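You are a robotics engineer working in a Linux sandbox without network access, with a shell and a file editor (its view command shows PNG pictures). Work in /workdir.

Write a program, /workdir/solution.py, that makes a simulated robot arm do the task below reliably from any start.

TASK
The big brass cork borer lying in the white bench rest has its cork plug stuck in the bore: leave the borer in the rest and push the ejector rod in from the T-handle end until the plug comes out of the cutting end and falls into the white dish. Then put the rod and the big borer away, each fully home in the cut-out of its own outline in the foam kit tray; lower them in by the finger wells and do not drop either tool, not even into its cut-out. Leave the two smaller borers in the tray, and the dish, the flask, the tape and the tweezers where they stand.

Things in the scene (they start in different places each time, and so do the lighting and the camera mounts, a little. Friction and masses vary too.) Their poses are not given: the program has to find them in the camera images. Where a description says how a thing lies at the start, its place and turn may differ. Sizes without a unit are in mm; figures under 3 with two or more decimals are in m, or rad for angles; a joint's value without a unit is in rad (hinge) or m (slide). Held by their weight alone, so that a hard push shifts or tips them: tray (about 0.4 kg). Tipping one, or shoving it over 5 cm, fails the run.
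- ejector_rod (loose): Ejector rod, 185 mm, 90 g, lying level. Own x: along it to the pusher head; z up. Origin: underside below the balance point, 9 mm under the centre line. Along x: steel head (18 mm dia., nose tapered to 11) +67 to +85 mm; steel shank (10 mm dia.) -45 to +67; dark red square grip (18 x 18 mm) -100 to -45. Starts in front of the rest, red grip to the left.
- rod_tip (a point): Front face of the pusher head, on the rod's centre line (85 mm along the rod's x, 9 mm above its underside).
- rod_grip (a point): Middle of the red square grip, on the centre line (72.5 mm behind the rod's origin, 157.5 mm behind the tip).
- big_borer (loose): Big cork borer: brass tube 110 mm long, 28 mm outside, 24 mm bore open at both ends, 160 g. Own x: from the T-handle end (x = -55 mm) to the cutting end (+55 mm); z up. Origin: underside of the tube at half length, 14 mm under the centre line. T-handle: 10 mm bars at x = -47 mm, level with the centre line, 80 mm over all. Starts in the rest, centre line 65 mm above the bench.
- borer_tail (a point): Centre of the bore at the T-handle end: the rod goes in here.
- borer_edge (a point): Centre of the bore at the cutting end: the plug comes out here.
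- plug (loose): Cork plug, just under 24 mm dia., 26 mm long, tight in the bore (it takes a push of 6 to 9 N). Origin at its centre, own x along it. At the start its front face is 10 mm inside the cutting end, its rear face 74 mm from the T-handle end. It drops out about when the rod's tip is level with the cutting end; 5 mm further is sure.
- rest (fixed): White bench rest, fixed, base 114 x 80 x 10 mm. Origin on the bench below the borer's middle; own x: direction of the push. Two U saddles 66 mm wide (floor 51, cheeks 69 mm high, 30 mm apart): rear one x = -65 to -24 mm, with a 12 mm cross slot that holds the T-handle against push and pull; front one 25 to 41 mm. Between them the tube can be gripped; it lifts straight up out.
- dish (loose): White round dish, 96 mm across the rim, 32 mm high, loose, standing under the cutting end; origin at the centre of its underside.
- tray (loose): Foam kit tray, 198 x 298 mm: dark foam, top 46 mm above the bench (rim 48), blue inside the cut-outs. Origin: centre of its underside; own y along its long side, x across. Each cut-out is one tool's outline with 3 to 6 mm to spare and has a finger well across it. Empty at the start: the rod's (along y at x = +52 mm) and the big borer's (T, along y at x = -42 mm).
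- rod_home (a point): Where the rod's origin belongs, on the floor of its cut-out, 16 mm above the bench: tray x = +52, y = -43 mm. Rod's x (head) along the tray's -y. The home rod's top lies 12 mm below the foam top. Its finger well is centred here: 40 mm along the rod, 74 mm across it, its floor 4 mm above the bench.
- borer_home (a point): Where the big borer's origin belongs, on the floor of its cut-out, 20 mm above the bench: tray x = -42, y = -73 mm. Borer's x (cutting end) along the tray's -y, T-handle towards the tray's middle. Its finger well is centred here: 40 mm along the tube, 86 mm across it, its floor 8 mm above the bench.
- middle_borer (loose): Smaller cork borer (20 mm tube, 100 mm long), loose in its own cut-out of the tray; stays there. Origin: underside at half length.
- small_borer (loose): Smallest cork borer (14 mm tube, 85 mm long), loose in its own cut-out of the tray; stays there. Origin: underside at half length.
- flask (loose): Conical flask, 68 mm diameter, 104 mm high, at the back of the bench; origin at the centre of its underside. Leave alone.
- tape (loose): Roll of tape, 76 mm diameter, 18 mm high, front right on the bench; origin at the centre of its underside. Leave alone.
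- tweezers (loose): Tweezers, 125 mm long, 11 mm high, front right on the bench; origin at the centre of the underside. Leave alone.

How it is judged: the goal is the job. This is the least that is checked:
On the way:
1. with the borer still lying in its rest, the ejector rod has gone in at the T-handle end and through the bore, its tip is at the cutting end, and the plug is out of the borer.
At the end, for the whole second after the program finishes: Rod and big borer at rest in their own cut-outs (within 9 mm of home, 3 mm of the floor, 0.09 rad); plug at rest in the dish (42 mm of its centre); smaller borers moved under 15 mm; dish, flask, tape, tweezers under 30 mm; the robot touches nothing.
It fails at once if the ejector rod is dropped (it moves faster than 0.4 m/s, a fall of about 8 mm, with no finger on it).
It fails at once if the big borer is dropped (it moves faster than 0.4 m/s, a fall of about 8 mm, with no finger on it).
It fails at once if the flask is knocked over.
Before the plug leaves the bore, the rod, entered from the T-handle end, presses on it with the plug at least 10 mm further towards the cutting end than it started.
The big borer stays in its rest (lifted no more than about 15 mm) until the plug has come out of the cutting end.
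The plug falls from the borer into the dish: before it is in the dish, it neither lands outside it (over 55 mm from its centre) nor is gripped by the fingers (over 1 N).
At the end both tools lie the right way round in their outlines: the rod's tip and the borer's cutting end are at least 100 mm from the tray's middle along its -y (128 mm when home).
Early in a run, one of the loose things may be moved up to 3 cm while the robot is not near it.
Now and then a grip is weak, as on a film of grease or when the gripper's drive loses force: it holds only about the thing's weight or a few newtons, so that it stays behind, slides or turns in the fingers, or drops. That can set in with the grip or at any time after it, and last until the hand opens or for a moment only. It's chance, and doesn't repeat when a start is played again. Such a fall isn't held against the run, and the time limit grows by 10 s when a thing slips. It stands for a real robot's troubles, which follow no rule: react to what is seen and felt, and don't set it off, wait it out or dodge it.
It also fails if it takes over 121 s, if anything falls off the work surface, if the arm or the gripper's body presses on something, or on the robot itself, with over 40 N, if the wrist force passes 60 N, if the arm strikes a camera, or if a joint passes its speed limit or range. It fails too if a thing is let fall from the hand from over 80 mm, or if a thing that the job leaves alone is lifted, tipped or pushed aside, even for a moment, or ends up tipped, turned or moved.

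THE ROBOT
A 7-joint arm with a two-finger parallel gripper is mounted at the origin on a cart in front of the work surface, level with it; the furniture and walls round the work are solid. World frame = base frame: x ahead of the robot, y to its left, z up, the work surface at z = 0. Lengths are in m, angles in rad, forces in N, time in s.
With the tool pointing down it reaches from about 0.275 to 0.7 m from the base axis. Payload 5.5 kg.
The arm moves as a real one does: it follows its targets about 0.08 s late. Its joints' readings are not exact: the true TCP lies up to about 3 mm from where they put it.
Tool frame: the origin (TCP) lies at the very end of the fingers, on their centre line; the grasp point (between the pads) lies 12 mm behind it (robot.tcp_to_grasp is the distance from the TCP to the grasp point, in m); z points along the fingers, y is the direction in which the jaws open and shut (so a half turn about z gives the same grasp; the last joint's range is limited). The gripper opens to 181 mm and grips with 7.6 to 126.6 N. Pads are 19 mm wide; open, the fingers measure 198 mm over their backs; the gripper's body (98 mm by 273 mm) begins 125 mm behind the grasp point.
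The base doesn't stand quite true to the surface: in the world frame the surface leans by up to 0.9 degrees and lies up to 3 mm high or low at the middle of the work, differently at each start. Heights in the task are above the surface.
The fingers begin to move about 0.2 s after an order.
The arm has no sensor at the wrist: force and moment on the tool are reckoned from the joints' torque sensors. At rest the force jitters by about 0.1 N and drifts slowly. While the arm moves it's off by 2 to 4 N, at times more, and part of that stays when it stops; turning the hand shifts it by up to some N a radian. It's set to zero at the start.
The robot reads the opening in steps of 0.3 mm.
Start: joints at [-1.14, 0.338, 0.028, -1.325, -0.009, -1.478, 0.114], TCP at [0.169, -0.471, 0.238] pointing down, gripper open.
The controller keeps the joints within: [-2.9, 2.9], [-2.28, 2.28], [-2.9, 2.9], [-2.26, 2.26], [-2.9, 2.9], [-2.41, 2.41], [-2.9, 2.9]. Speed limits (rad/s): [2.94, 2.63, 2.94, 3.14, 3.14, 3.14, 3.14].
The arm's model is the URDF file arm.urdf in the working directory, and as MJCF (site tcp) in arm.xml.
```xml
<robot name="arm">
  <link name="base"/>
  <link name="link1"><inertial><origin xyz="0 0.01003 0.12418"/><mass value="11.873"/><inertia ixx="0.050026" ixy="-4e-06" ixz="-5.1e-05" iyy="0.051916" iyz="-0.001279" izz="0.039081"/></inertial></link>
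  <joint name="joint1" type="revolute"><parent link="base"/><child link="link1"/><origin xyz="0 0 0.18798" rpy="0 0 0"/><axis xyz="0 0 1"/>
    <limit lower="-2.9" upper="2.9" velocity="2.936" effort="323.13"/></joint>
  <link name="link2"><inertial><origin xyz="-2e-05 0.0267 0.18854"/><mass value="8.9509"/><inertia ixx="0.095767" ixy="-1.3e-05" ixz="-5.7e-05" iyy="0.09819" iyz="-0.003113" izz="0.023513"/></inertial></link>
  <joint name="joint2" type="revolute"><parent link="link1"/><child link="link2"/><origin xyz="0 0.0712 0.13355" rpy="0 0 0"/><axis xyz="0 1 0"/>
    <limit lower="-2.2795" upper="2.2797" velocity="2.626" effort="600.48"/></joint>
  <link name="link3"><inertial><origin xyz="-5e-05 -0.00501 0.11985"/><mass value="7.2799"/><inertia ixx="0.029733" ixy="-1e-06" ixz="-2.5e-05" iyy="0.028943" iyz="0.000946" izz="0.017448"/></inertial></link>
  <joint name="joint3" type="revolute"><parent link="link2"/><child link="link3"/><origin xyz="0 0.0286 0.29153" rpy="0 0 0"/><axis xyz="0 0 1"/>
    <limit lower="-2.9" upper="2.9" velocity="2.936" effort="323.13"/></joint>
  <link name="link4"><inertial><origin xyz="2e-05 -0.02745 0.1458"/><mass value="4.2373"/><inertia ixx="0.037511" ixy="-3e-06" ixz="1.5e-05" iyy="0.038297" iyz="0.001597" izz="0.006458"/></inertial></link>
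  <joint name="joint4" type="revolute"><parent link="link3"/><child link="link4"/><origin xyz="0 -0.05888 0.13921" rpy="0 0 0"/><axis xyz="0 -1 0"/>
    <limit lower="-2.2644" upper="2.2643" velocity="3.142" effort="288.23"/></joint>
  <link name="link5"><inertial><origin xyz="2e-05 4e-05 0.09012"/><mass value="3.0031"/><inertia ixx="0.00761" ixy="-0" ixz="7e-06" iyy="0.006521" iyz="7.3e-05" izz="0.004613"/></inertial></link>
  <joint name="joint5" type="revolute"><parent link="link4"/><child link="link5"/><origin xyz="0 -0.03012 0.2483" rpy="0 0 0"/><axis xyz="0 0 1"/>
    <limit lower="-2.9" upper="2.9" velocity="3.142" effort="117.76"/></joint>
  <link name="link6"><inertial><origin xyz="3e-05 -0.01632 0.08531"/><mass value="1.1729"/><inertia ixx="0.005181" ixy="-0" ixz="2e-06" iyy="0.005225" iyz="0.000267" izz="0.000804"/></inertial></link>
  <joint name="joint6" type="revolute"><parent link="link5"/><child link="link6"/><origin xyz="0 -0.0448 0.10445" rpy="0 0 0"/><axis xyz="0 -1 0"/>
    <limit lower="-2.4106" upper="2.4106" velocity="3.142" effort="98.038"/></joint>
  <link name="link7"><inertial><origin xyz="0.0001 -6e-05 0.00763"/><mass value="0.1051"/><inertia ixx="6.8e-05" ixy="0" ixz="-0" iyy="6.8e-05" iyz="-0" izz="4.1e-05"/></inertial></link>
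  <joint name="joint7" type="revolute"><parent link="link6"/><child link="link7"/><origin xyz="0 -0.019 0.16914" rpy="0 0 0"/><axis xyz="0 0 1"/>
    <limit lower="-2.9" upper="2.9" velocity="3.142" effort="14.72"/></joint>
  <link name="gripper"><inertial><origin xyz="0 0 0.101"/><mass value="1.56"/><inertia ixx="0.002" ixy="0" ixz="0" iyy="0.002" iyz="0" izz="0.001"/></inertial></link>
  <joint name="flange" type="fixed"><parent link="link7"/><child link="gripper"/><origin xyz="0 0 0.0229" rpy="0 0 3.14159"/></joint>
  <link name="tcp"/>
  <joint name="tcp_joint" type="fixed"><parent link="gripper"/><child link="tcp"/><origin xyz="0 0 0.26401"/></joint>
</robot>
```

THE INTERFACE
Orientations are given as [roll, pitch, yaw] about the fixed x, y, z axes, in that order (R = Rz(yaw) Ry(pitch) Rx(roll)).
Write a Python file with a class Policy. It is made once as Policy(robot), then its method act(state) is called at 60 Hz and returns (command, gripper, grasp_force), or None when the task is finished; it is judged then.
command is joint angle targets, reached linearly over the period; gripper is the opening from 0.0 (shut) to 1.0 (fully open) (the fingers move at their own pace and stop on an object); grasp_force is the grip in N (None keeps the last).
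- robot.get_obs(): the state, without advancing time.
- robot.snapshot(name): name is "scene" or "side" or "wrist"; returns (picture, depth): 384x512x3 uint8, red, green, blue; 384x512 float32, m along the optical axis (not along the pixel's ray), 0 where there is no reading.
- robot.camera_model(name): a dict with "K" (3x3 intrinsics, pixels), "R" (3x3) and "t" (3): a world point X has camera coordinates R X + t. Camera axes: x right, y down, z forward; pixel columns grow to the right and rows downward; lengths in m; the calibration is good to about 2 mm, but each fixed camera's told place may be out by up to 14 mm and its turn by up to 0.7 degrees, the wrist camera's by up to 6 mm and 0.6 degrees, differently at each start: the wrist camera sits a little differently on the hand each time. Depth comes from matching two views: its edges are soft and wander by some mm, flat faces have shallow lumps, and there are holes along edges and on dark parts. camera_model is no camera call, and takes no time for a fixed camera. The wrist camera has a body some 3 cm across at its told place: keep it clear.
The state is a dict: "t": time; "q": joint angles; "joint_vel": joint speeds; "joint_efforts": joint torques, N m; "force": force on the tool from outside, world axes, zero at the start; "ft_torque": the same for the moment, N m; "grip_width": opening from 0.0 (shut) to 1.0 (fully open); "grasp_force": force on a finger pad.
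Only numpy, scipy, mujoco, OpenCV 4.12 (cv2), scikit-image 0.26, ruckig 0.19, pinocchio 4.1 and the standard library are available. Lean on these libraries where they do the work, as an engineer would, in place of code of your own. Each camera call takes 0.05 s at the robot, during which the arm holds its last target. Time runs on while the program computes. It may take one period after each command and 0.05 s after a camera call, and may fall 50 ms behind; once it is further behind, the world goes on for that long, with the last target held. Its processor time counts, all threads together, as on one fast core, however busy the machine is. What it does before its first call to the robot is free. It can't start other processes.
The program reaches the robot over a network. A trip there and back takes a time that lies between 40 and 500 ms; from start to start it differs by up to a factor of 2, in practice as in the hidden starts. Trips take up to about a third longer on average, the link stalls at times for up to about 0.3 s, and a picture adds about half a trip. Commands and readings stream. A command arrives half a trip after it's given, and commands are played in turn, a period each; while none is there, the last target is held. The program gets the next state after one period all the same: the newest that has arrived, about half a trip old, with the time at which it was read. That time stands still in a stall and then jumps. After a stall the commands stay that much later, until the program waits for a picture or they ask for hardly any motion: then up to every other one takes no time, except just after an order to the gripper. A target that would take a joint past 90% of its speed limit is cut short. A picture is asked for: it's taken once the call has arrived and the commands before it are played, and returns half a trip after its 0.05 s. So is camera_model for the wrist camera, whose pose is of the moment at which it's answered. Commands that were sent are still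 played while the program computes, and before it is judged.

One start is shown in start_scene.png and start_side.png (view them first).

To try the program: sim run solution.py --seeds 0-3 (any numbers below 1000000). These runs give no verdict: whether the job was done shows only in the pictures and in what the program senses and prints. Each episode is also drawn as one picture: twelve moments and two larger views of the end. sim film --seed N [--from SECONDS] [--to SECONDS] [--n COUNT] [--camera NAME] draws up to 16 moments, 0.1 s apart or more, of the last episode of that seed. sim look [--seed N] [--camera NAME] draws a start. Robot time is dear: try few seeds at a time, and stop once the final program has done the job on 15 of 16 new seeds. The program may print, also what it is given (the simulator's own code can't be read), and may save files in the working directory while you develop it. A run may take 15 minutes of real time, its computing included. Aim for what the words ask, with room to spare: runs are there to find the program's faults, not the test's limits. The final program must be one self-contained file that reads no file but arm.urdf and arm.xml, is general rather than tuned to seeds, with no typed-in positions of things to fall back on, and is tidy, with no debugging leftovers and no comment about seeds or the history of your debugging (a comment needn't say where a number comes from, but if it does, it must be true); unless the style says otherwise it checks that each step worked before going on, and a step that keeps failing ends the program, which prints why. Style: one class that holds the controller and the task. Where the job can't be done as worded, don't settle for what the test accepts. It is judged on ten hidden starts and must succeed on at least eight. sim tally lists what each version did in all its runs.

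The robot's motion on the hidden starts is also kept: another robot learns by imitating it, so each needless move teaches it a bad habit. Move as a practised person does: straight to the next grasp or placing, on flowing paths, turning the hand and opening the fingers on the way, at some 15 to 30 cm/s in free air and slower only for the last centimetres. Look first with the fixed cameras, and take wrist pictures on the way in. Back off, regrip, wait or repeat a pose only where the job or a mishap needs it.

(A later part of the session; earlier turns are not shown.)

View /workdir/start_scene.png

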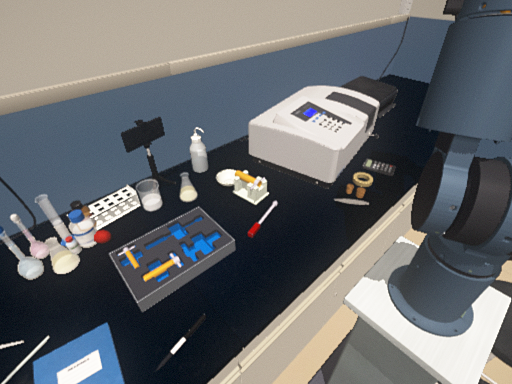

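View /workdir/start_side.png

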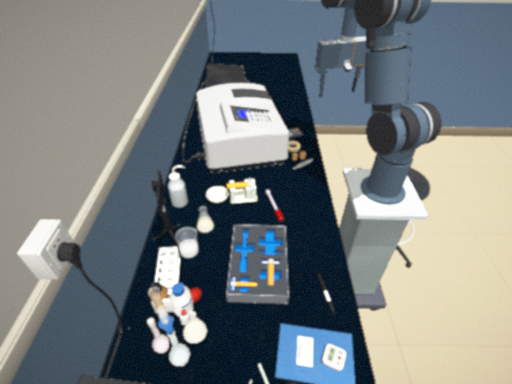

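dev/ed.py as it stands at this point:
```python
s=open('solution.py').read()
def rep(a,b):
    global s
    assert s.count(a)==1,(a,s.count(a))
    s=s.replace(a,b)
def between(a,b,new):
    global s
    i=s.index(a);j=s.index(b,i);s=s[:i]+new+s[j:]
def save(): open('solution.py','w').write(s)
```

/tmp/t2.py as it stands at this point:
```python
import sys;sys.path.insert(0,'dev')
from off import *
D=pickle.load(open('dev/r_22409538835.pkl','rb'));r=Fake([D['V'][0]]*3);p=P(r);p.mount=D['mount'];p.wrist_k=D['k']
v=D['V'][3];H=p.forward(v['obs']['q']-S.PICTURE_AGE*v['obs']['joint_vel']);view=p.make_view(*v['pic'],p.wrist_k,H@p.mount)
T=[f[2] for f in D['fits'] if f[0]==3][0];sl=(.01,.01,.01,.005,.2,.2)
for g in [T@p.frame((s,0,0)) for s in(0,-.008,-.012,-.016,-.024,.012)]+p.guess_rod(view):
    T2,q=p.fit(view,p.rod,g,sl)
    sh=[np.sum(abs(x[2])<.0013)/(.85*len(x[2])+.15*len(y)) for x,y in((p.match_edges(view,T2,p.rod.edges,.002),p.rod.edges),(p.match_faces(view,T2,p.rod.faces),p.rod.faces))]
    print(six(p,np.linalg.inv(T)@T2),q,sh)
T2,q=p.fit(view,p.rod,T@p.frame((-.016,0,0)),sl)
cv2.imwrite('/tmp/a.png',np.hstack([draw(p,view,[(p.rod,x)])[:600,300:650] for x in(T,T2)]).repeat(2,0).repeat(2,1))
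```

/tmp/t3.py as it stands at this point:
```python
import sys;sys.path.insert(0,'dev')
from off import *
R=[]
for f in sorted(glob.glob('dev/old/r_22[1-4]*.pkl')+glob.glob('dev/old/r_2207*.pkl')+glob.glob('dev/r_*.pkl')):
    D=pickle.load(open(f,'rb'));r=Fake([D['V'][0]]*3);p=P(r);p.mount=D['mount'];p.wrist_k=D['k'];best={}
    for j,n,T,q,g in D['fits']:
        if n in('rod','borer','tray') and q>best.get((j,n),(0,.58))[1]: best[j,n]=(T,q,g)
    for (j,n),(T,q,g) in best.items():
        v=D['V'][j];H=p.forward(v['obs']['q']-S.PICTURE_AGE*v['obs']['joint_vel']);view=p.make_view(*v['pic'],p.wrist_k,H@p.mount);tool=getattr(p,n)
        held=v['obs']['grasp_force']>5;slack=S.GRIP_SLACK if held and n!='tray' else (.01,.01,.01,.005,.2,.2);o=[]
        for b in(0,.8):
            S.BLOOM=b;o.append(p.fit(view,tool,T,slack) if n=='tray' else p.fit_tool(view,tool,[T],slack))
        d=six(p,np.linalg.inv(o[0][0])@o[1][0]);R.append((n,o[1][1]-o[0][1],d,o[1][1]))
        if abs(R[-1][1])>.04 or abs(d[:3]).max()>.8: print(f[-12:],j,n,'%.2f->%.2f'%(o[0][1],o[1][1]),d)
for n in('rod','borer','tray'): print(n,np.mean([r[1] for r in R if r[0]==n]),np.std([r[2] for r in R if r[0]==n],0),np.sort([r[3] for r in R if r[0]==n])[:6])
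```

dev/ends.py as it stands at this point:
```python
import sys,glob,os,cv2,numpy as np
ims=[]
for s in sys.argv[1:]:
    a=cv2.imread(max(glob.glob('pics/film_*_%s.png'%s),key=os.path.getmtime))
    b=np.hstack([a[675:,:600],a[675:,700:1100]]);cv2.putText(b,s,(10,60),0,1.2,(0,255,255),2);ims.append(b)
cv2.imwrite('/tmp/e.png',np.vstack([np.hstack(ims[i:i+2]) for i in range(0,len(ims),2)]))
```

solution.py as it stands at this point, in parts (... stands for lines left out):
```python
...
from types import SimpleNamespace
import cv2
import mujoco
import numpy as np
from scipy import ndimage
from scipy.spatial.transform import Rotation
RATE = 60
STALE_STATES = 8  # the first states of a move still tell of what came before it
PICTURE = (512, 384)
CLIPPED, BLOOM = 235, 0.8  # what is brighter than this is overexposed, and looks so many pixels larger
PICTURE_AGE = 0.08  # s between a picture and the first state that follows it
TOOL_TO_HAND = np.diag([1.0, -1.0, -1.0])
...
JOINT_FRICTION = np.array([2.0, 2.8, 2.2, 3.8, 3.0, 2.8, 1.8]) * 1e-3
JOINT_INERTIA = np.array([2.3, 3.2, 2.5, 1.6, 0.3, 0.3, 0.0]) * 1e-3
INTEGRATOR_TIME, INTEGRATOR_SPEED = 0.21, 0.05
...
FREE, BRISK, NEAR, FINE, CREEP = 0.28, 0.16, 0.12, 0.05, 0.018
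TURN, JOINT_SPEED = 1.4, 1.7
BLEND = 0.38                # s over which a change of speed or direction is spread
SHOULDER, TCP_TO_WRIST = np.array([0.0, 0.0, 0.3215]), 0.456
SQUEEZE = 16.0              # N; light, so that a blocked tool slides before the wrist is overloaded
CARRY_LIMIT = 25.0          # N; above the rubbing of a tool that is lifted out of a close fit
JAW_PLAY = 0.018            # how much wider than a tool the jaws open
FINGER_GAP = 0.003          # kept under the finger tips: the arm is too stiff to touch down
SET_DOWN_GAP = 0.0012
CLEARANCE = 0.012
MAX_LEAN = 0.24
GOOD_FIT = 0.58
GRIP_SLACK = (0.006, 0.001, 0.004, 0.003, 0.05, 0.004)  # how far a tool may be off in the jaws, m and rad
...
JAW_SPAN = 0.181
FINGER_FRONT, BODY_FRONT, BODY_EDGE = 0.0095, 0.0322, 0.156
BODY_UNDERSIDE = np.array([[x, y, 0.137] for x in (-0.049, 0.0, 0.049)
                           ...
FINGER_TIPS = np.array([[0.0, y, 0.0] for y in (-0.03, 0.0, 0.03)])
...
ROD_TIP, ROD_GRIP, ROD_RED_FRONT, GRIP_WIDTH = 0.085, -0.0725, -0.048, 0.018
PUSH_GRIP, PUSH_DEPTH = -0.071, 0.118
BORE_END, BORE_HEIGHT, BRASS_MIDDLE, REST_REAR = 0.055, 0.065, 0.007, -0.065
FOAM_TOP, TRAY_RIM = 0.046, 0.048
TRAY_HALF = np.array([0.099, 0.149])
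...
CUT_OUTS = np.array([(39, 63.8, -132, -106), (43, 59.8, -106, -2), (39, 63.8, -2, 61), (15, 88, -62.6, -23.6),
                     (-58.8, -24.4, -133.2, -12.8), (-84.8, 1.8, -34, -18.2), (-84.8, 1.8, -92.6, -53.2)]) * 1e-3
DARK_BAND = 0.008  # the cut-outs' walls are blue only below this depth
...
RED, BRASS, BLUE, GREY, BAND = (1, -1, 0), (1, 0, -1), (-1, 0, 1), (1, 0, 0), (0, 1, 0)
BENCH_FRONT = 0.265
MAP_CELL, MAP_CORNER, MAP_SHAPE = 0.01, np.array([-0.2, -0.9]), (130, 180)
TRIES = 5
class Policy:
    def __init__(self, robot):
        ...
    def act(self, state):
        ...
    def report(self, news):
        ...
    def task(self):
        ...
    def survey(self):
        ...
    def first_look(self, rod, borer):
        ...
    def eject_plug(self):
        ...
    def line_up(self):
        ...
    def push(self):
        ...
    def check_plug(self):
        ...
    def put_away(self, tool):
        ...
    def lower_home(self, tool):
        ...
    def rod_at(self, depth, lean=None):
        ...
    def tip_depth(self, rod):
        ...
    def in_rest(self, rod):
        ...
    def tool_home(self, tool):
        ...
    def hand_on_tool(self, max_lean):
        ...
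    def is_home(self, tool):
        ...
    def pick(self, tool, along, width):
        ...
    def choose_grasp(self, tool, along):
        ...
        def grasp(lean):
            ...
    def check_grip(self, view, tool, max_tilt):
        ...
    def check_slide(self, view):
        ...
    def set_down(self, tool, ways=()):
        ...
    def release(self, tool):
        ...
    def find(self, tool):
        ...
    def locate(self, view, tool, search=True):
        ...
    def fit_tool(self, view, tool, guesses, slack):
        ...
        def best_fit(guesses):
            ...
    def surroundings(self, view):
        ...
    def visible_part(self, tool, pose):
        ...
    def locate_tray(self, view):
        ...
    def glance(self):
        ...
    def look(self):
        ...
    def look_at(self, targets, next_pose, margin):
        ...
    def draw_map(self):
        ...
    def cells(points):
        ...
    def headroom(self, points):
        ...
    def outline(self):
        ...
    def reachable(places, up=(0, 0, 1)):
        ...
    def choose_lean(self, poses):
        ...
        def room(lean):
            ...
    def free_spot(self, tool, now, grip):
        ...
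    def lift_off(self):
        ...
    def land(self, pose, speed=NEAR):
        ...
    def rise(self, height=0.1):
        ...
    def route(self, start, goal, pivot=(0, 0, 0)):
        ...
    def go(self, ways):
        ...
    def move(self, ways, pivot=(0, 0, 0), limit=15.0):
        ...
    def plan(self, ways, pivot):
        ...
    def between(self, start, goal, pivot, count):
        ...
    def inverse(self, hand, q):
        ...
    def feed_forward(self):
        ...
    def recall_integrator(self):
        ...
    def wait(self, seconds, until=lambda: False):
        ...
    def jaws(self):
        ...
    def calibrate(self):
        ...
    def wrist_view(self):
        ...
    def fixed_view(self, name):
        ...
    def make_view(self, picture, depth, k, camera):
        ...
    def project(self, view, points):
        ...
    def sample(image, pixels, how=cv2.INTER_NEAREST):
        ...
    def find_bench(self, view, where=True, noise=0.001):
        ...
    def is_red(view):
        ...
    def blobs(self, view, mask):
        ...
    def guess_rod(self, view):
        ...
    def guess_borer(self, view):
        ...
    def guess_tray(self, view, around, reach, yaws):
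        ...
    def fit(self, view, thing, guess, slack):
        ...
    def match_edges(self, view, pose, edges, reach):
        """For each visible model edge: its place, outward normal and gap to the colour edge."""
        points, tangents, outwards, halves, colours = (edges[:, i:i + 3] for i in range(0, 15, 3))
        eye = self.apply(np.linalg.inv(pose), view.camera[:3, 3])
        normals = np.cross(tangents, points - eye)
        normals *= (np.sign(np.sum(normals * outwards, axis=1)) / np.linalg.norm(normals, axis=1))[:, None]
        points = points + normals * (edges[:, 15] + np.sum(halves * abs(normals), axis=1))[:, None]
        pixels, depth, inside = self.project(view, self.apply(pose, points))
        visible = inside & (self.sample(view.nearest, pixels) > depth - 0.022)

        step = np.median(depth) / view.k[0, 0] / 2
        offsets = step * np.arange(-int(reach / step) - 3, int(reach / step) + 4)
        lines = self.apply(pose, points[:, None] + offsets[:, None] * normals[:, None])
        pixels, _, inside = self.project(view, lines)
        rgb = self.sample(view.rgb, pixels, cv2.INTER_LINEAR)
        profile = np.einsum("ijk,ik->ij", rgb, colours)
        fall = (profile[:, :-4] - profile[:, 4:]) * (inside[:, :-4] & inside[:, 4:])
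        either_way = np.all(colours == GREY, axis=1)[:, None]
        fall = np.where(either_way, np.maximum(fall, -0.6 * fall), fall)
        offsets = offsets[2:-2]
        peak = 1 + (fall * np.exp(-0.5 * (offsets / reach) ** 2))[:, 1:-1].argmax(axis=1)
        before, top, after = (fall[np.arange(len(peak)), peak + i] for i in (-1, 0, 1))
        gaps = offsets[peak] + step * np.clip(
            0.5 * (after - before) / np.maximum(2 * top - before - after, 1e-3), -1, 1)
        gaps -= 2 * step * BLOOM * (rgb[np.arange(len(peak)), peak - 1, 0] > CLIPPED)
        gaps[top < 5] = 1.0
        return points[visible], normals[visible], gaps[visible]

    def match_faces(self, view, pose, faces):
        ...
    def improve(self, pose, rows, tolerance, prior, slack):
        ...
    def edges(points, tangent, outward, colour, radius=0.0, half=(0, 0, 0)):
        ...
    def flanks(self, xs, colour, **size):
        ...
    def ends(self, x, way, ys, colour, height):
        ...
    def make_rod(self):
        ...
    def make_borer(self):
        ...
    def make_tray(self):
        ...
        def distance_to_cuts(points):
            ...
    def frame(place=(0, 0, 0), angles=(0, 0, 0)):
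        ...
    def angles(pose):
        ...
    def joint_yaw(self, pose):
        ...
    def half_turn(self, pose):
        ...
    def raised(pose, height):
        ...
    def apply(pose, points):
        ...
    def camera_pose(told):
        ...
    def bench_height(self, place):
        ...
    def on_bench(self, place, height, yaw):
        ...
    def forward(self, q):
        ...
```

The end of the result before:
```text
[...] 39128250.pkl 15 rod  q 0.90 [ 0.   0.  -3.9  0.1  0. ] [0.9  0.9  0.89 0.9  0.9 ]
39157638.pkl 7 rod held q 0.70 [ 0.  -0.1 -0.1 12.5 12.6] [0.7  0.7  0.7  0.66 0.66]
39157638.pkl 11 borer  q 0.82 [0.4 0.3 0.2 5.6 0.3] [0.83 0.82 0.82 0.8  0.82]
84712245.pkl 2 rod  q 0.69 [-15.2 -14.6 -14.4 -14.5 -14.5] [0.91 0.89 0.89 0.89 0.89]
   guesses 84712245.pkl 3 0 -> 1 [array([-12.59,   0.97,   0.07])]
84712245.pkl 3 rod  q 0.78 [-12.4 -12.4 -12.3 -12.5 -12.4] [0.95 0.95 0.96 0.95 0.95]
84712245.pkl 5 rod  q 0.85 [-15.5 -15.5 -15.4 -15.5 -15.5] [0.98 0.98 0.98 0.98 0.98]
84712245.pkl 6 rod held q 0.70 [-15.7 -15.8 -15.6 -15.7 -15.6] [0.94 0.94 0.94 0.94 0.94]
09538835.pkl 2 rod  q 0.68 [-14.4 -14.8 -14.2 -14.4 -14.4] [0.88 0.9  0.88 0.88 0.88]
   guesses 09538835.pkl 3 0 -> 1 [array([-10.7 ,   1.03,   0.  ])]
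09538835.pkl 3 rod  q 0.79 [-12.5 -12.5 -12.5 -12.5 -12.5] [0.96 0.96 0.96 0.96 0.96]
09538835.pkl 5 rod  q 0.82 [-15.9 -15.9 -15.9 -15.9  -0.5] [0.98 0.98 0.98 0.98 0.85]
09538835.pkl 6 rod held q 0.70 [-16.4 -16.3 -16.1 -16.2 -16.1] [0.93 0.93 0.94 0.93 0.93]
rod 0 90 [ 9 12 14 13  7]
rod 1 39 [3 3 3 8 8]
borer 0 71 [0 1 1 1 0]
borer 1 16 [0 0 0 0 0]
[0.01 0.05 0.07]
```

```bash
cd /workdir && python - <<'E'
import sys;sys.path.insert(0,'dev')
from ed import *
rep('''        either_way = np.all(colours == GREY, axis=1)[:, None]
        fall = np.where(either_way, np.maximum(fall, -0.6 * fall), fall)
''','''        grey = np.all(colours == GREY, axis=1)  # steel may be brighter or darker than what is behind it
        fall = np.where(grey[:, None], np.maximum(fall, -0.6 * fall), fall)
''')
rep('''        gaps -= 2 * step * BLOOM * (rgb[np.arange(len(peak)), peak - 1, 0] > CLIPPED)
''','''        gaps[grey & (rgb[np.arange(len(peak)), peak - 1, 0] > CLIPPED)] -= 2 * step * BLOOM
''')
save()
E
python /tmp/t2.py; python /tmp/t3.py; python /tmp/t.py | grep -v "^\(84712245\|09538835\)"
```

```text
[ 0.01  0.15  0.02  0.02 -0.1   7.71] 0.7627118644067796 [np.float64(0.7521186440677966), np.float64(0.8953488372093024)]
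[-11.8   -0.02   0.01   0.06   0.28   8.96] 0.787244643746886 [np.float64(0.7772795216741406), np.float64(1.0)]
[-11.87  -0.02   0.     0.04  -0.     8.96] 0.787244643746886 [np.float64(0.7772795216741406), np.float64(1.0)]
[-11.86  -0.01   0.01   0.05   0.13   9.22] 0.787244643746886 [np.float64(0.7772795216741406), np.float64(1.0)]
[-23.03  -0.05   0.04  -0.     0.5    8.54] 0.6271435570798628 [np.float64(0.6369426751592356), np.float64(0.872093023255814)]
[12.    0.25  0.02  0.01  0.38  7.04] 0.6047032474804032 [np.float64(0.6382978723404256), np.float64(0.7663782447466007)]
[-11.79  -0.02   0.     0.04   0.35   8.93] 0.787244643746886 [np.float64(0.7772795216741406), np.float64(1.0)]
22079422.pkl 13 rod 0.89->0.91 [-0.9  -0.04  0.04  0.01  0.14 -1.28]
22079434.pkl 4 rod 0.77->0.95 [-0.01 -0.49  0.12  0.01 -1.66 -0.92]
08763002.pkl 4 rod 0.80->0.94 [ 0.01 -0.5  -0.01 -0.01  0.98 -0.73]
08763002.pkl 6 rod 0.87->0.91 [-0.02  0.19  0.01 -0.   -0.49  5.62]
08777223.pkl 13 rod 0.84->0.91 [-0.6  -0.08  0.08  0.01 -1.26 -0.57]
08848557.pkl 4 rod 0.71->0.95 [-0.02 -0.45  0.    0.   -0.39 -1.03]
22296858.pkl 4 rod 0.65->0.94 [-0.13 -0.43 -0.   -0.   -0.36 -0.76]
22296858.pkl 6 rod 0.71->0.97 [ 0.   -0.57  0.    0.   -0.27 -6.84]
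48058753.pkl 4 rod 0.76->0.96 [ 0.02 -0.44  0.03  0.01 -0.3  -1.35]
48058753.pkl 8 rod 0.84->0.92 [-0.07 -0.41 -0.03  0.02  0.07 -4.06]
48058753.pkl 20 rod 0.82->0.86 [-0.4  -0.    0.02  0.    0.4  -1.93]
83879548.pkl 4 rod 0.84->0.93 [-0.01 -0.47  0.05 -0.01 -0.62 -1.19]
39128250.pkl 5 rod 0.88->0.97 [-0.    0.22 -0.   -0.    0.05  8.97]
39128250.pkl 8 rod 0.88->0.97 [ 0.01  0.27  0.   -0.   -0.1   7.7 ]
39157638.pkl 3 rod 0.77->0.96 [ 0.02  0.49  0.01 -0.   -0.07  6.5 ]
39157638.pkl 12 rod 0.83->0.92 [-0.74 -0.03  0.08  0.01  0.53  0.96]
rod 0.01651784299778415 [0.2  0.17 0.03 0.01 0.85 2.54] [0.6  0.7  0.7  0.73 0.75 0.75]
borer 0.0 [0. 0. 0. 0. 0. 0.] [0.77 0.82 0.83 0.85 0.85 0.85]
tray 0.0 [0. 0. 0. 0. 0. 0.] [0.71 0.72 0.72 0.73 0.73 0.73]
22079422.pkl 8 rod  q 0.86 [-0.3 -0.4 -0.3  4.3 -0.3] [0.89 0.89 0.89 0.88 0.89]
22079422.pkl 13 rod  q 0.89 [-0.6 -0.7 -0.7  3.4 -0.6] [0.91 0.89 0.89 0.88 0.89]
22079434.pkl 3 rod  q 0.87 [3.7 3.7 3.7 3.7 3.8] [0.92 0.92 0.92 0.9  0.91]
22079434.pkl 4 rod held q 0.73 [3.2 2.4 2.4 3.4 3.4] [0.95 0.95 0.95 0.95 0.93]
22079434.pkl 6 rod  q 0.81 [3.3 3.3 3.3 3.4 3.4] [0.92 0.93 0.93 0.92 0.92]
22079434.pkl 7 rod held q 0.75 [-0.4 -0.5 -0.5 11.8 -0.4] [0.76 0.76 0.76 0.73 0.76]
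22079434.pkl 12 rod  q 0.89 [ 0.  -0.  -0.   4.  -0.1] [0.84 0.85 0.85 0.81 0.86]
08763002.pkl 6 rod  q 0.90 [-0.  -0.   0.   9.2 -0. ] [0.91 0.91 0.91 0.87 0.91]
08777223.pkl 7 rod held q 0.76 [-0.5 -0.5 -0.6 12.6 12.7] [0.76 0.76 0.76 0.75 0.75]
08848557.pkl 9 rod  q 0.84 [ -0.  -21.4  -0.   -0.   -0. ] [0.82 0.79 0.84 0.84 0.84]
08850335.pkl 8 rod  q 0.90 [-0.4  2.4  5.1 -0.4 -0.4] [0.9  0.88 0.88 0.9  0.9 ]
08850335.pkl 11 borer  q 0.88 [  0.  -12.4 -12.3   0.2  -0. ] [0.88 0.86 0.86 0.88 0.88]
22296858.pkl 7 rod held q 0.73 [-0.4 -0.4 -0.4 11.9 12. ] [0.73 0.73 0.73 0.72 0.72]
48058753.pkl 11 rod held q 0.60 [ 0.  -0.2 -0.3  0.2 20.3] [0.6  0.6  0.6  0.6  0.57]
78457349.pkl 15 rod held q 0.77 [-0.4 -0.5 -0.5 15.7 15.8] [0.77 0.77 0.77 0.73 0.74]
78457349.pkl 16 rod  q 0.88 [ 0.  -3.5 -3.5 -3.5 -0. ] [0.88 0.88 0.88 0.88 0.88]
32082815.pkl 17 rod  q 0.90 [ 0.  -3.9 -3.9  0.1  0. ] [0.9  0.92 0.92 0.9  0.9 ]
39128250.pkl 2 rod  q 0.68 [-14.5 -14.4 -14.3 -14.3   0.1] [0.94 0.94 0.94 0.94 0.68]
39128250.pkl 15 rod  q 0.90 [ 0.  -3.8 -3.9  0.1 -3.9] [0.9  0.92 0.91 0.9  0.91]
39157638.pkl 7 rod held q 0.70 [ 0.  -0.1 -0.1 12.5 12.6] [0.7  0.7  0.7  0.66 0.66]
39157638.pkl 11 borer  q 0.82 [  0.  -16.   -0.    5.2  -0. ] [0.82 0.78 0.82 0.8  0.82]
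   guesses 84712245.pkl 3 0 -> 1 [array([-12.59,   0.97,   0.07])]
   guesses 09538835.pkl 3 0 -> 1 [array([-10.7 ,   1.03,   0.  ])]
rod 0 90 [ 7 13 13 13  8]
rod 1 39 [3 2 2 8 8]
borer 0 71 [0 2 1 1 0]
borer 1 16 [0 0 0 0 0]
[0.01 0.06 0.07]
```

```bash
cd /workdir && python - <<'E'
import sys;sys.path.insert(0,'dev')
from ed import *
rep('''        gaps[grey & (rgb[np.arange(len(peak)), peak - 1, 0] > CLIPPED)] -= 2 * step * BLOOM
''','''        blooms = (rgb[np.arange(len(peak)), peak - 1, 0] > CLIPPED) & np.any(colours != BRASS, axis=1)
        gaps[blooms] -= 2 * step * BLOOM
''')
save()
E
python /tmp/t2.py | head -3; python /tmp/t3.py | tail -3; python /tmp/t.py | awk '{print}' | grep -E "^(rod|borer|\[)|\[ *-?([3-9]|[0-9][0-9])\.[0-9]* .*\] \["; sed -n 1,72p solution.py;  sed -n '/def locate(/,/def surroundings/p' solution.py; awk 'length>120' solution.py
```

```text
[-0.03  0.25  0.01  0.02 -0.02  3.62] 0.8050847457627118 [np.float64(0.8050847457627118), np.float64(0.8953488372093024)]
[-12.44   0.19   0.05   0.02   0.15   4.08] 0.9603135717785399 [np.float64(0.9603135717785399), np.float64(1.0)]
[-12.47   0.2    0.05   0.01   0.02   4.08] 0.9603135717785399 [np.float64(0.9603135717785399), np.float64(1.0)]
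rod 0.022958160377895456 [1.53 0.17 0.04 0.01 0.92 2.47] [0.6  0.7  0.7  0.73 0.75 0.75]
borer 0.0 [0. 0. 0. 0. 0. 0.] [0.77 0.82 0.83 0.85 0.85 0.85]
tray -0.0002037205446020577 [0.   0.   0.   0.01 0.05 0.03] [0.71 0.72 0.72 0.72 0.73 0.73]
22079434.pkl 3 rod  q 0.87 [3.1 3.1 3.1 3.1 3.1] [0.96 0.96 0.96 0.96 0.96]
39128250.pkl 2 rod  q 0.68 [-14.5 -14.4 -14.3 -14.3   0.1] [0.94 0.94 0.94 0.94 0.68]
84712245.pkl 2 rod  q 0.69 [-15.2 -14.6 -14.4 -14.5 -14.5] [0.91 0.89 0.89 0.89 0.89]
84712245.pkl 3 rod  q 0.78 [-12.4 -12.4 -12.3 -12.5 -12.4] [0.95 0.95 0.96 0.95 0.95]
84712245.pkl 5 rod  q 0.85 [-15.5 -15.5 -15.4 -15.5 -15.5] [0.98 0.98 0.98 0.98 0.98]
84712245.pkl 6 rod held q 0.70 [-15.7 -15.8 -15.6 -15.7 -15.6] [0.94 0.94 0.94 0.94 0.94]
09538835.pkl 2 rod  q 0.68 [-14.4 -14.8 -14.2 -14.4 -14.4] [0.88 0.9  0.88 0.88 0.88]
09538835.pkl 3 rod  q 0.79 [-12.5 -12.5 -12.5 -12.5 -12.5] [0.96 0.96 0.96 0.96 0.96]
09538835.pkl 5 rod  q 0.82 [-15.9 -15.9 -15.9 -15.9  -0.5] [0.98 0.98 0.98 0.98 0.85]
09538835.pkl 6 rod held q 0.70 [-16.4 -16.3 -16.1 -16.2 -16.1] [0.93 0.93 0.94 0.93 0.93]
rod 0 90 [ 9 12 14 13  7]
rod 1 39 [3 3 3 8 8]
borer 0 71 [0 2 1 1 0]
borer 1 16 [0 0 0 0 0]
[0.01 0.03 0.07]
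"""Push the plug out of the big cork borer, then put the rod and the borer away in the kit tray.

The fixed cameras give rough places and a map of what stands in the way. The wrist camera,
calibrated on the hand itself, gives exact poses by fitting each thing's edges and faces.

Poses are 4x4 matrices. The hand frame lies at the TCP with z up along the fingers, x towards
the wrist camera and y across the jaws. The tools' frames lie on their centre lines.
"""
from types import SimpleNamespace

import cv2
import mujoco
import numpy as np
from scipy import ndimage
from scipy.spatial.transform import Rotation

RATE = 60
STALE_STATES = 8  # the first states of a move still tell of what came before it
PICTURE = (512, 384)
CLIPPED, BLOOM = 235, 0.8  # what is brighter than this is overexposed, and looks so many pixels larger
PICTURE_AGE = 0.08  # s between a picture and the first state that follows it
TOOL_TO_HAND = np.diag([1.0, -1.0, -1.0])

# Joint servos: friction and inertia expressed as the target error that overcomes them (set low,
# as lagging is safer than overshooting), and an integrator that works at low speed only.
JOINT_FRICTION = np.array([2.0, 2.8, 2.2, 3.8, 3.0, 2.8, 1.8]) * 1e-3
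JOINT_INERTIA = np.array([2.3, 3.2, 2.5, 1.6, 0.3, 0.3, 0.0]) * 1e-3
INTEGRATOR_TIME, INTEGRATOR_SPEED = 0.21, 0.05

# Speeds, m/s and rad/s.
FREE, BRISK, NEAR, FINE, CREEP = 0.28, 0.16, 0.12, 0.05, 0.018
TURN, JOINT_SPEED = 1.4, 1.7
BLEND = 0.38                # s over which a change of speed or direction is spread
SHOULDER, TCP_TO_WRIST = np.array([0.0, 0.0, 0.3215]), 0.456

SQUEEZE = 16.0              # N; light, so that a blocked tool slides before the wrist is overloaded
CARRY_LIMIT = 25.0          # N; above the rubbing of a tool that is lifted out of a close fit
JAW_PLAY = 0.018            # how much wider than a tool the jaws open
FINGER_GAP = 0.003          # kept under the finger tips: the arm is too stiff to touch down
SET_DOWN_GAP = 0.0012
CLEARANCE = 0.012
MAX_LEAN = 0.24
GOOD_FIT = 0.58
GRIP_SLACK = (0.006, 0.001, 0.004, 0.003, 0.05, 0.004)  # how far a tool may be off in the jaws, m and rad

# The hand, in the hand frame.
JAW_SPAN = 0.181
FINGER_FRONT, BODY_FRONT, BODY_EDGE = 0.0095, 0.0322, 0.156
BODY_UNDERSIDE = np.array([[x, y, 0.137] for x in (-0.049, 0.0, 0.049)
                           for y in np.linspace(-0.137, 0.137, 13)])
FINGER_TIPS = np.array([[0.0, y, 0.0] for y in (-0.03, 0.0, 0.03)])

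# The things, along their own axes.
ROD_TIP, ROD_GRIP, ROD_RED_FRONT, GRIP_WIDTH = 0.085, -0.0725, -0.048, 0.018
PUSH_GRIP, PUSH_DEPTH = -0.071, 0.118
BORE_END, BORE_HEIGHT, BRASS_MIDDLE, REST_REAR = 0.055, 0.065, 0.007, -0.065
FOAM_TOP, TRAY_RIM = 0.046, 0.048
TRAY_HALF = np.array([0.099, 0.149])
# The two empty cut-outs and their wells as rectangles in the tray: from x, to x, from y, to y.
CUT_OUTS = np.array([(39, 63.8, -132, -106), (43, 59.8, -106, -2), (39, 63.8, -2, 61), (15, 88, -62.6, -23.6),
                     (-58.8, -24.4, -133.2, -12.8), (-84.8, 1.8, -34, -18.2), (-84.8, 1.8, -92.6, -53.2)]) * 1e-3
DARK_BAND = 0.008  # the cut-outs' walls are blue only below this depth

# Colour weights that rise into each material (BAND: the steel bands round the red grip).
RED, BRASS, BLUE, GREY, BAND = (1, -1, 0), (1, 0, -1), (-1, 0, 1), (1, 0, 0), (0, 1, 0)

BENCH_FRONT = 0.265
MAP_CELL, MAP_CORNER, MAP_SHAPE = 0.01, np.array([-0.2, -0.9]), (130, 180)
TRIES = 5


class Policy:
    def locate(self, view, tool, search=True):
        """Set a lying tool's pose from a wrist view; returns the fit's quality, 0 if it isn't there."""
        roll = 0.5 if search and tool is self.borer else 0.005
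        guesses = [tool.last, *(tool.guess(view) if search else [])]
        pose, quality = self.fit_tool(view, tool, guesses, (0.01, 0.01, 0.01, roll, 0.2, 0.2))
        if quality < GOOD_FIT:
            tool.pose = None
            return 0.0
        tool.pose, tool.last, tool.seen = pose, pose, self.surroundings(view)
        if tool is self.rod:
            # After a fall onto the tray its square grip may lie on an edge, too wide for the cut-out.
            gaps = self.match_faces(view, tool.pose, tool.faces[tool.faces[:, 0] < ROD_RED_FRONT])[2]
            off_bench = tool.pose[2, 3] - self.bench_height(tool.pose[:3, 3]) > tool.radius + 0.005
            tool.askew = off_bench and len(gaps) > 10 and np.median(abs(gaps)) > 0.0012
        return quality

    def fit_tool(self, view, tool, guesses, slack):
        """The best fit from the guesses. Flanks match anywhere, so a middling fit is also tried shifted."""
        def best_fit(guesses):
            fits = [self.fit(view, self.visible_part(tool, guess), guess, slack) for guess in guesses]
            return max(fits, key=lambda result: result[1])

        pose, quality = best_fit(guesses)
        if 0.35 < quality < 0.92:
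            shifted = best_fit([pose @ self.frame((shift, 0, 0)) for shift in (-0.024, -0.012, 0.012, 0.024)])
            if shifted[1] > quality + 0.04:
                return shifted
        return pose, quality

    def surroundings(self, view):
```

```bash
cd /workdir && python - <<'E'
import sys;sys.path.insert(0,'dev')
from ed import *
rep('''CLIPPED, BLOOM = 235, 0.8  # what is brighter than this is overexposed, and looks so many pixels larger
PICTURE_AGE = 0.08  # s between a picture and the first state that follows it
''','''PICTURE_AGE = 0.08  # s between a picture and the first state that follows it
CLIPPED, BLOOM = 235, 0.8  # the level of overexposure, and how many pixels it pushes an edge out
''')
save()
E
mv dev/r_*.pkl dev/old/; sim run solution.py --seeds 112; sim run solution.py --seeds 120-123 && python dev/ends.py 112 120 121 122 123 123
```

View /tmp/e.png

```text
seed 112: ran (39.22 s, 0.8 s of it while the program computed)
  peaks (forces smoothed over 0.04 s; joint_speed as a share of its limit): {'wrist_N': 28.13, 'joint_speed': 0.54}
  printed:
    10.0 s: the rod has shifted in the fingers
    27.2 s: the rod is in its cut-out
    30.0 s: the plug is in the dish
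    36.9 s: the borer is in its cut-out
seed 112 drawn, picture: /workdir/pics/film_50_112.png
1 run
seed 120: ran (35.56 s, 0.88 s of it while the program computed)
  peaks (forces smoothed over 0.04 s; joint_speed as a share of its limit): {'wrist_N': 10.07, 'joint_speed': 0.54}
  printed:
    23.5 s: the rod is in its cut-out
    26.2 s: the plug is in the dish
    33.2 s: the borer is in its cut-out
seed 121: ran (37.15 s, 0.77 s of it while the program computed)
  peaks (forces smoothed over 0.04 s; joint_speed as a share of its limit): {'wrist_N': 3.72, 'joint_speed': 0.53}
  printed:
    24.9 s: the rod is in its cut-out
    27.7 s: the plug is in the dish
    34.8 s: the borer is in its cut-out
seed 122: ran (39.48 s, 0.87 s of it while the program computed)
  peaks (forces smoothed over 0.04 s; joint_speed as a share of its limit): {'wrist_N': 8.01, 'joint_speed': 0.54}
  printed:
    23.2 s: the rod is in its cut-out
    25.9 s: the plug is in the dish
    28.5 s: the borer slipped out of the fingers
    37.1 s: the borer is in its cut-out
seed 123: ran (36.88 s, 0.75 s of it while the program computed)
  peaks (forces smoothed over 0.04 s; joint_speed as a share of its limit): {'wrist_N': 5.87, 'joint_speed': 0.54}
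  printed:
    24.3 s: the rod is in its cut-out
    27.1 s: the plug is in the dish
    34.5 s: the borer is in its cut-out
seed 120 drawn, picture: /workdir/pics/film_54_120.png
seed 121 drawn, picture: /workdir/pics/film_54_121.png
seed 122 drawn, picture: /workdir/pics/film_54_122.png
seed 123 drawn, picture: /workdir/pics/film_54_123.png
4 run
```

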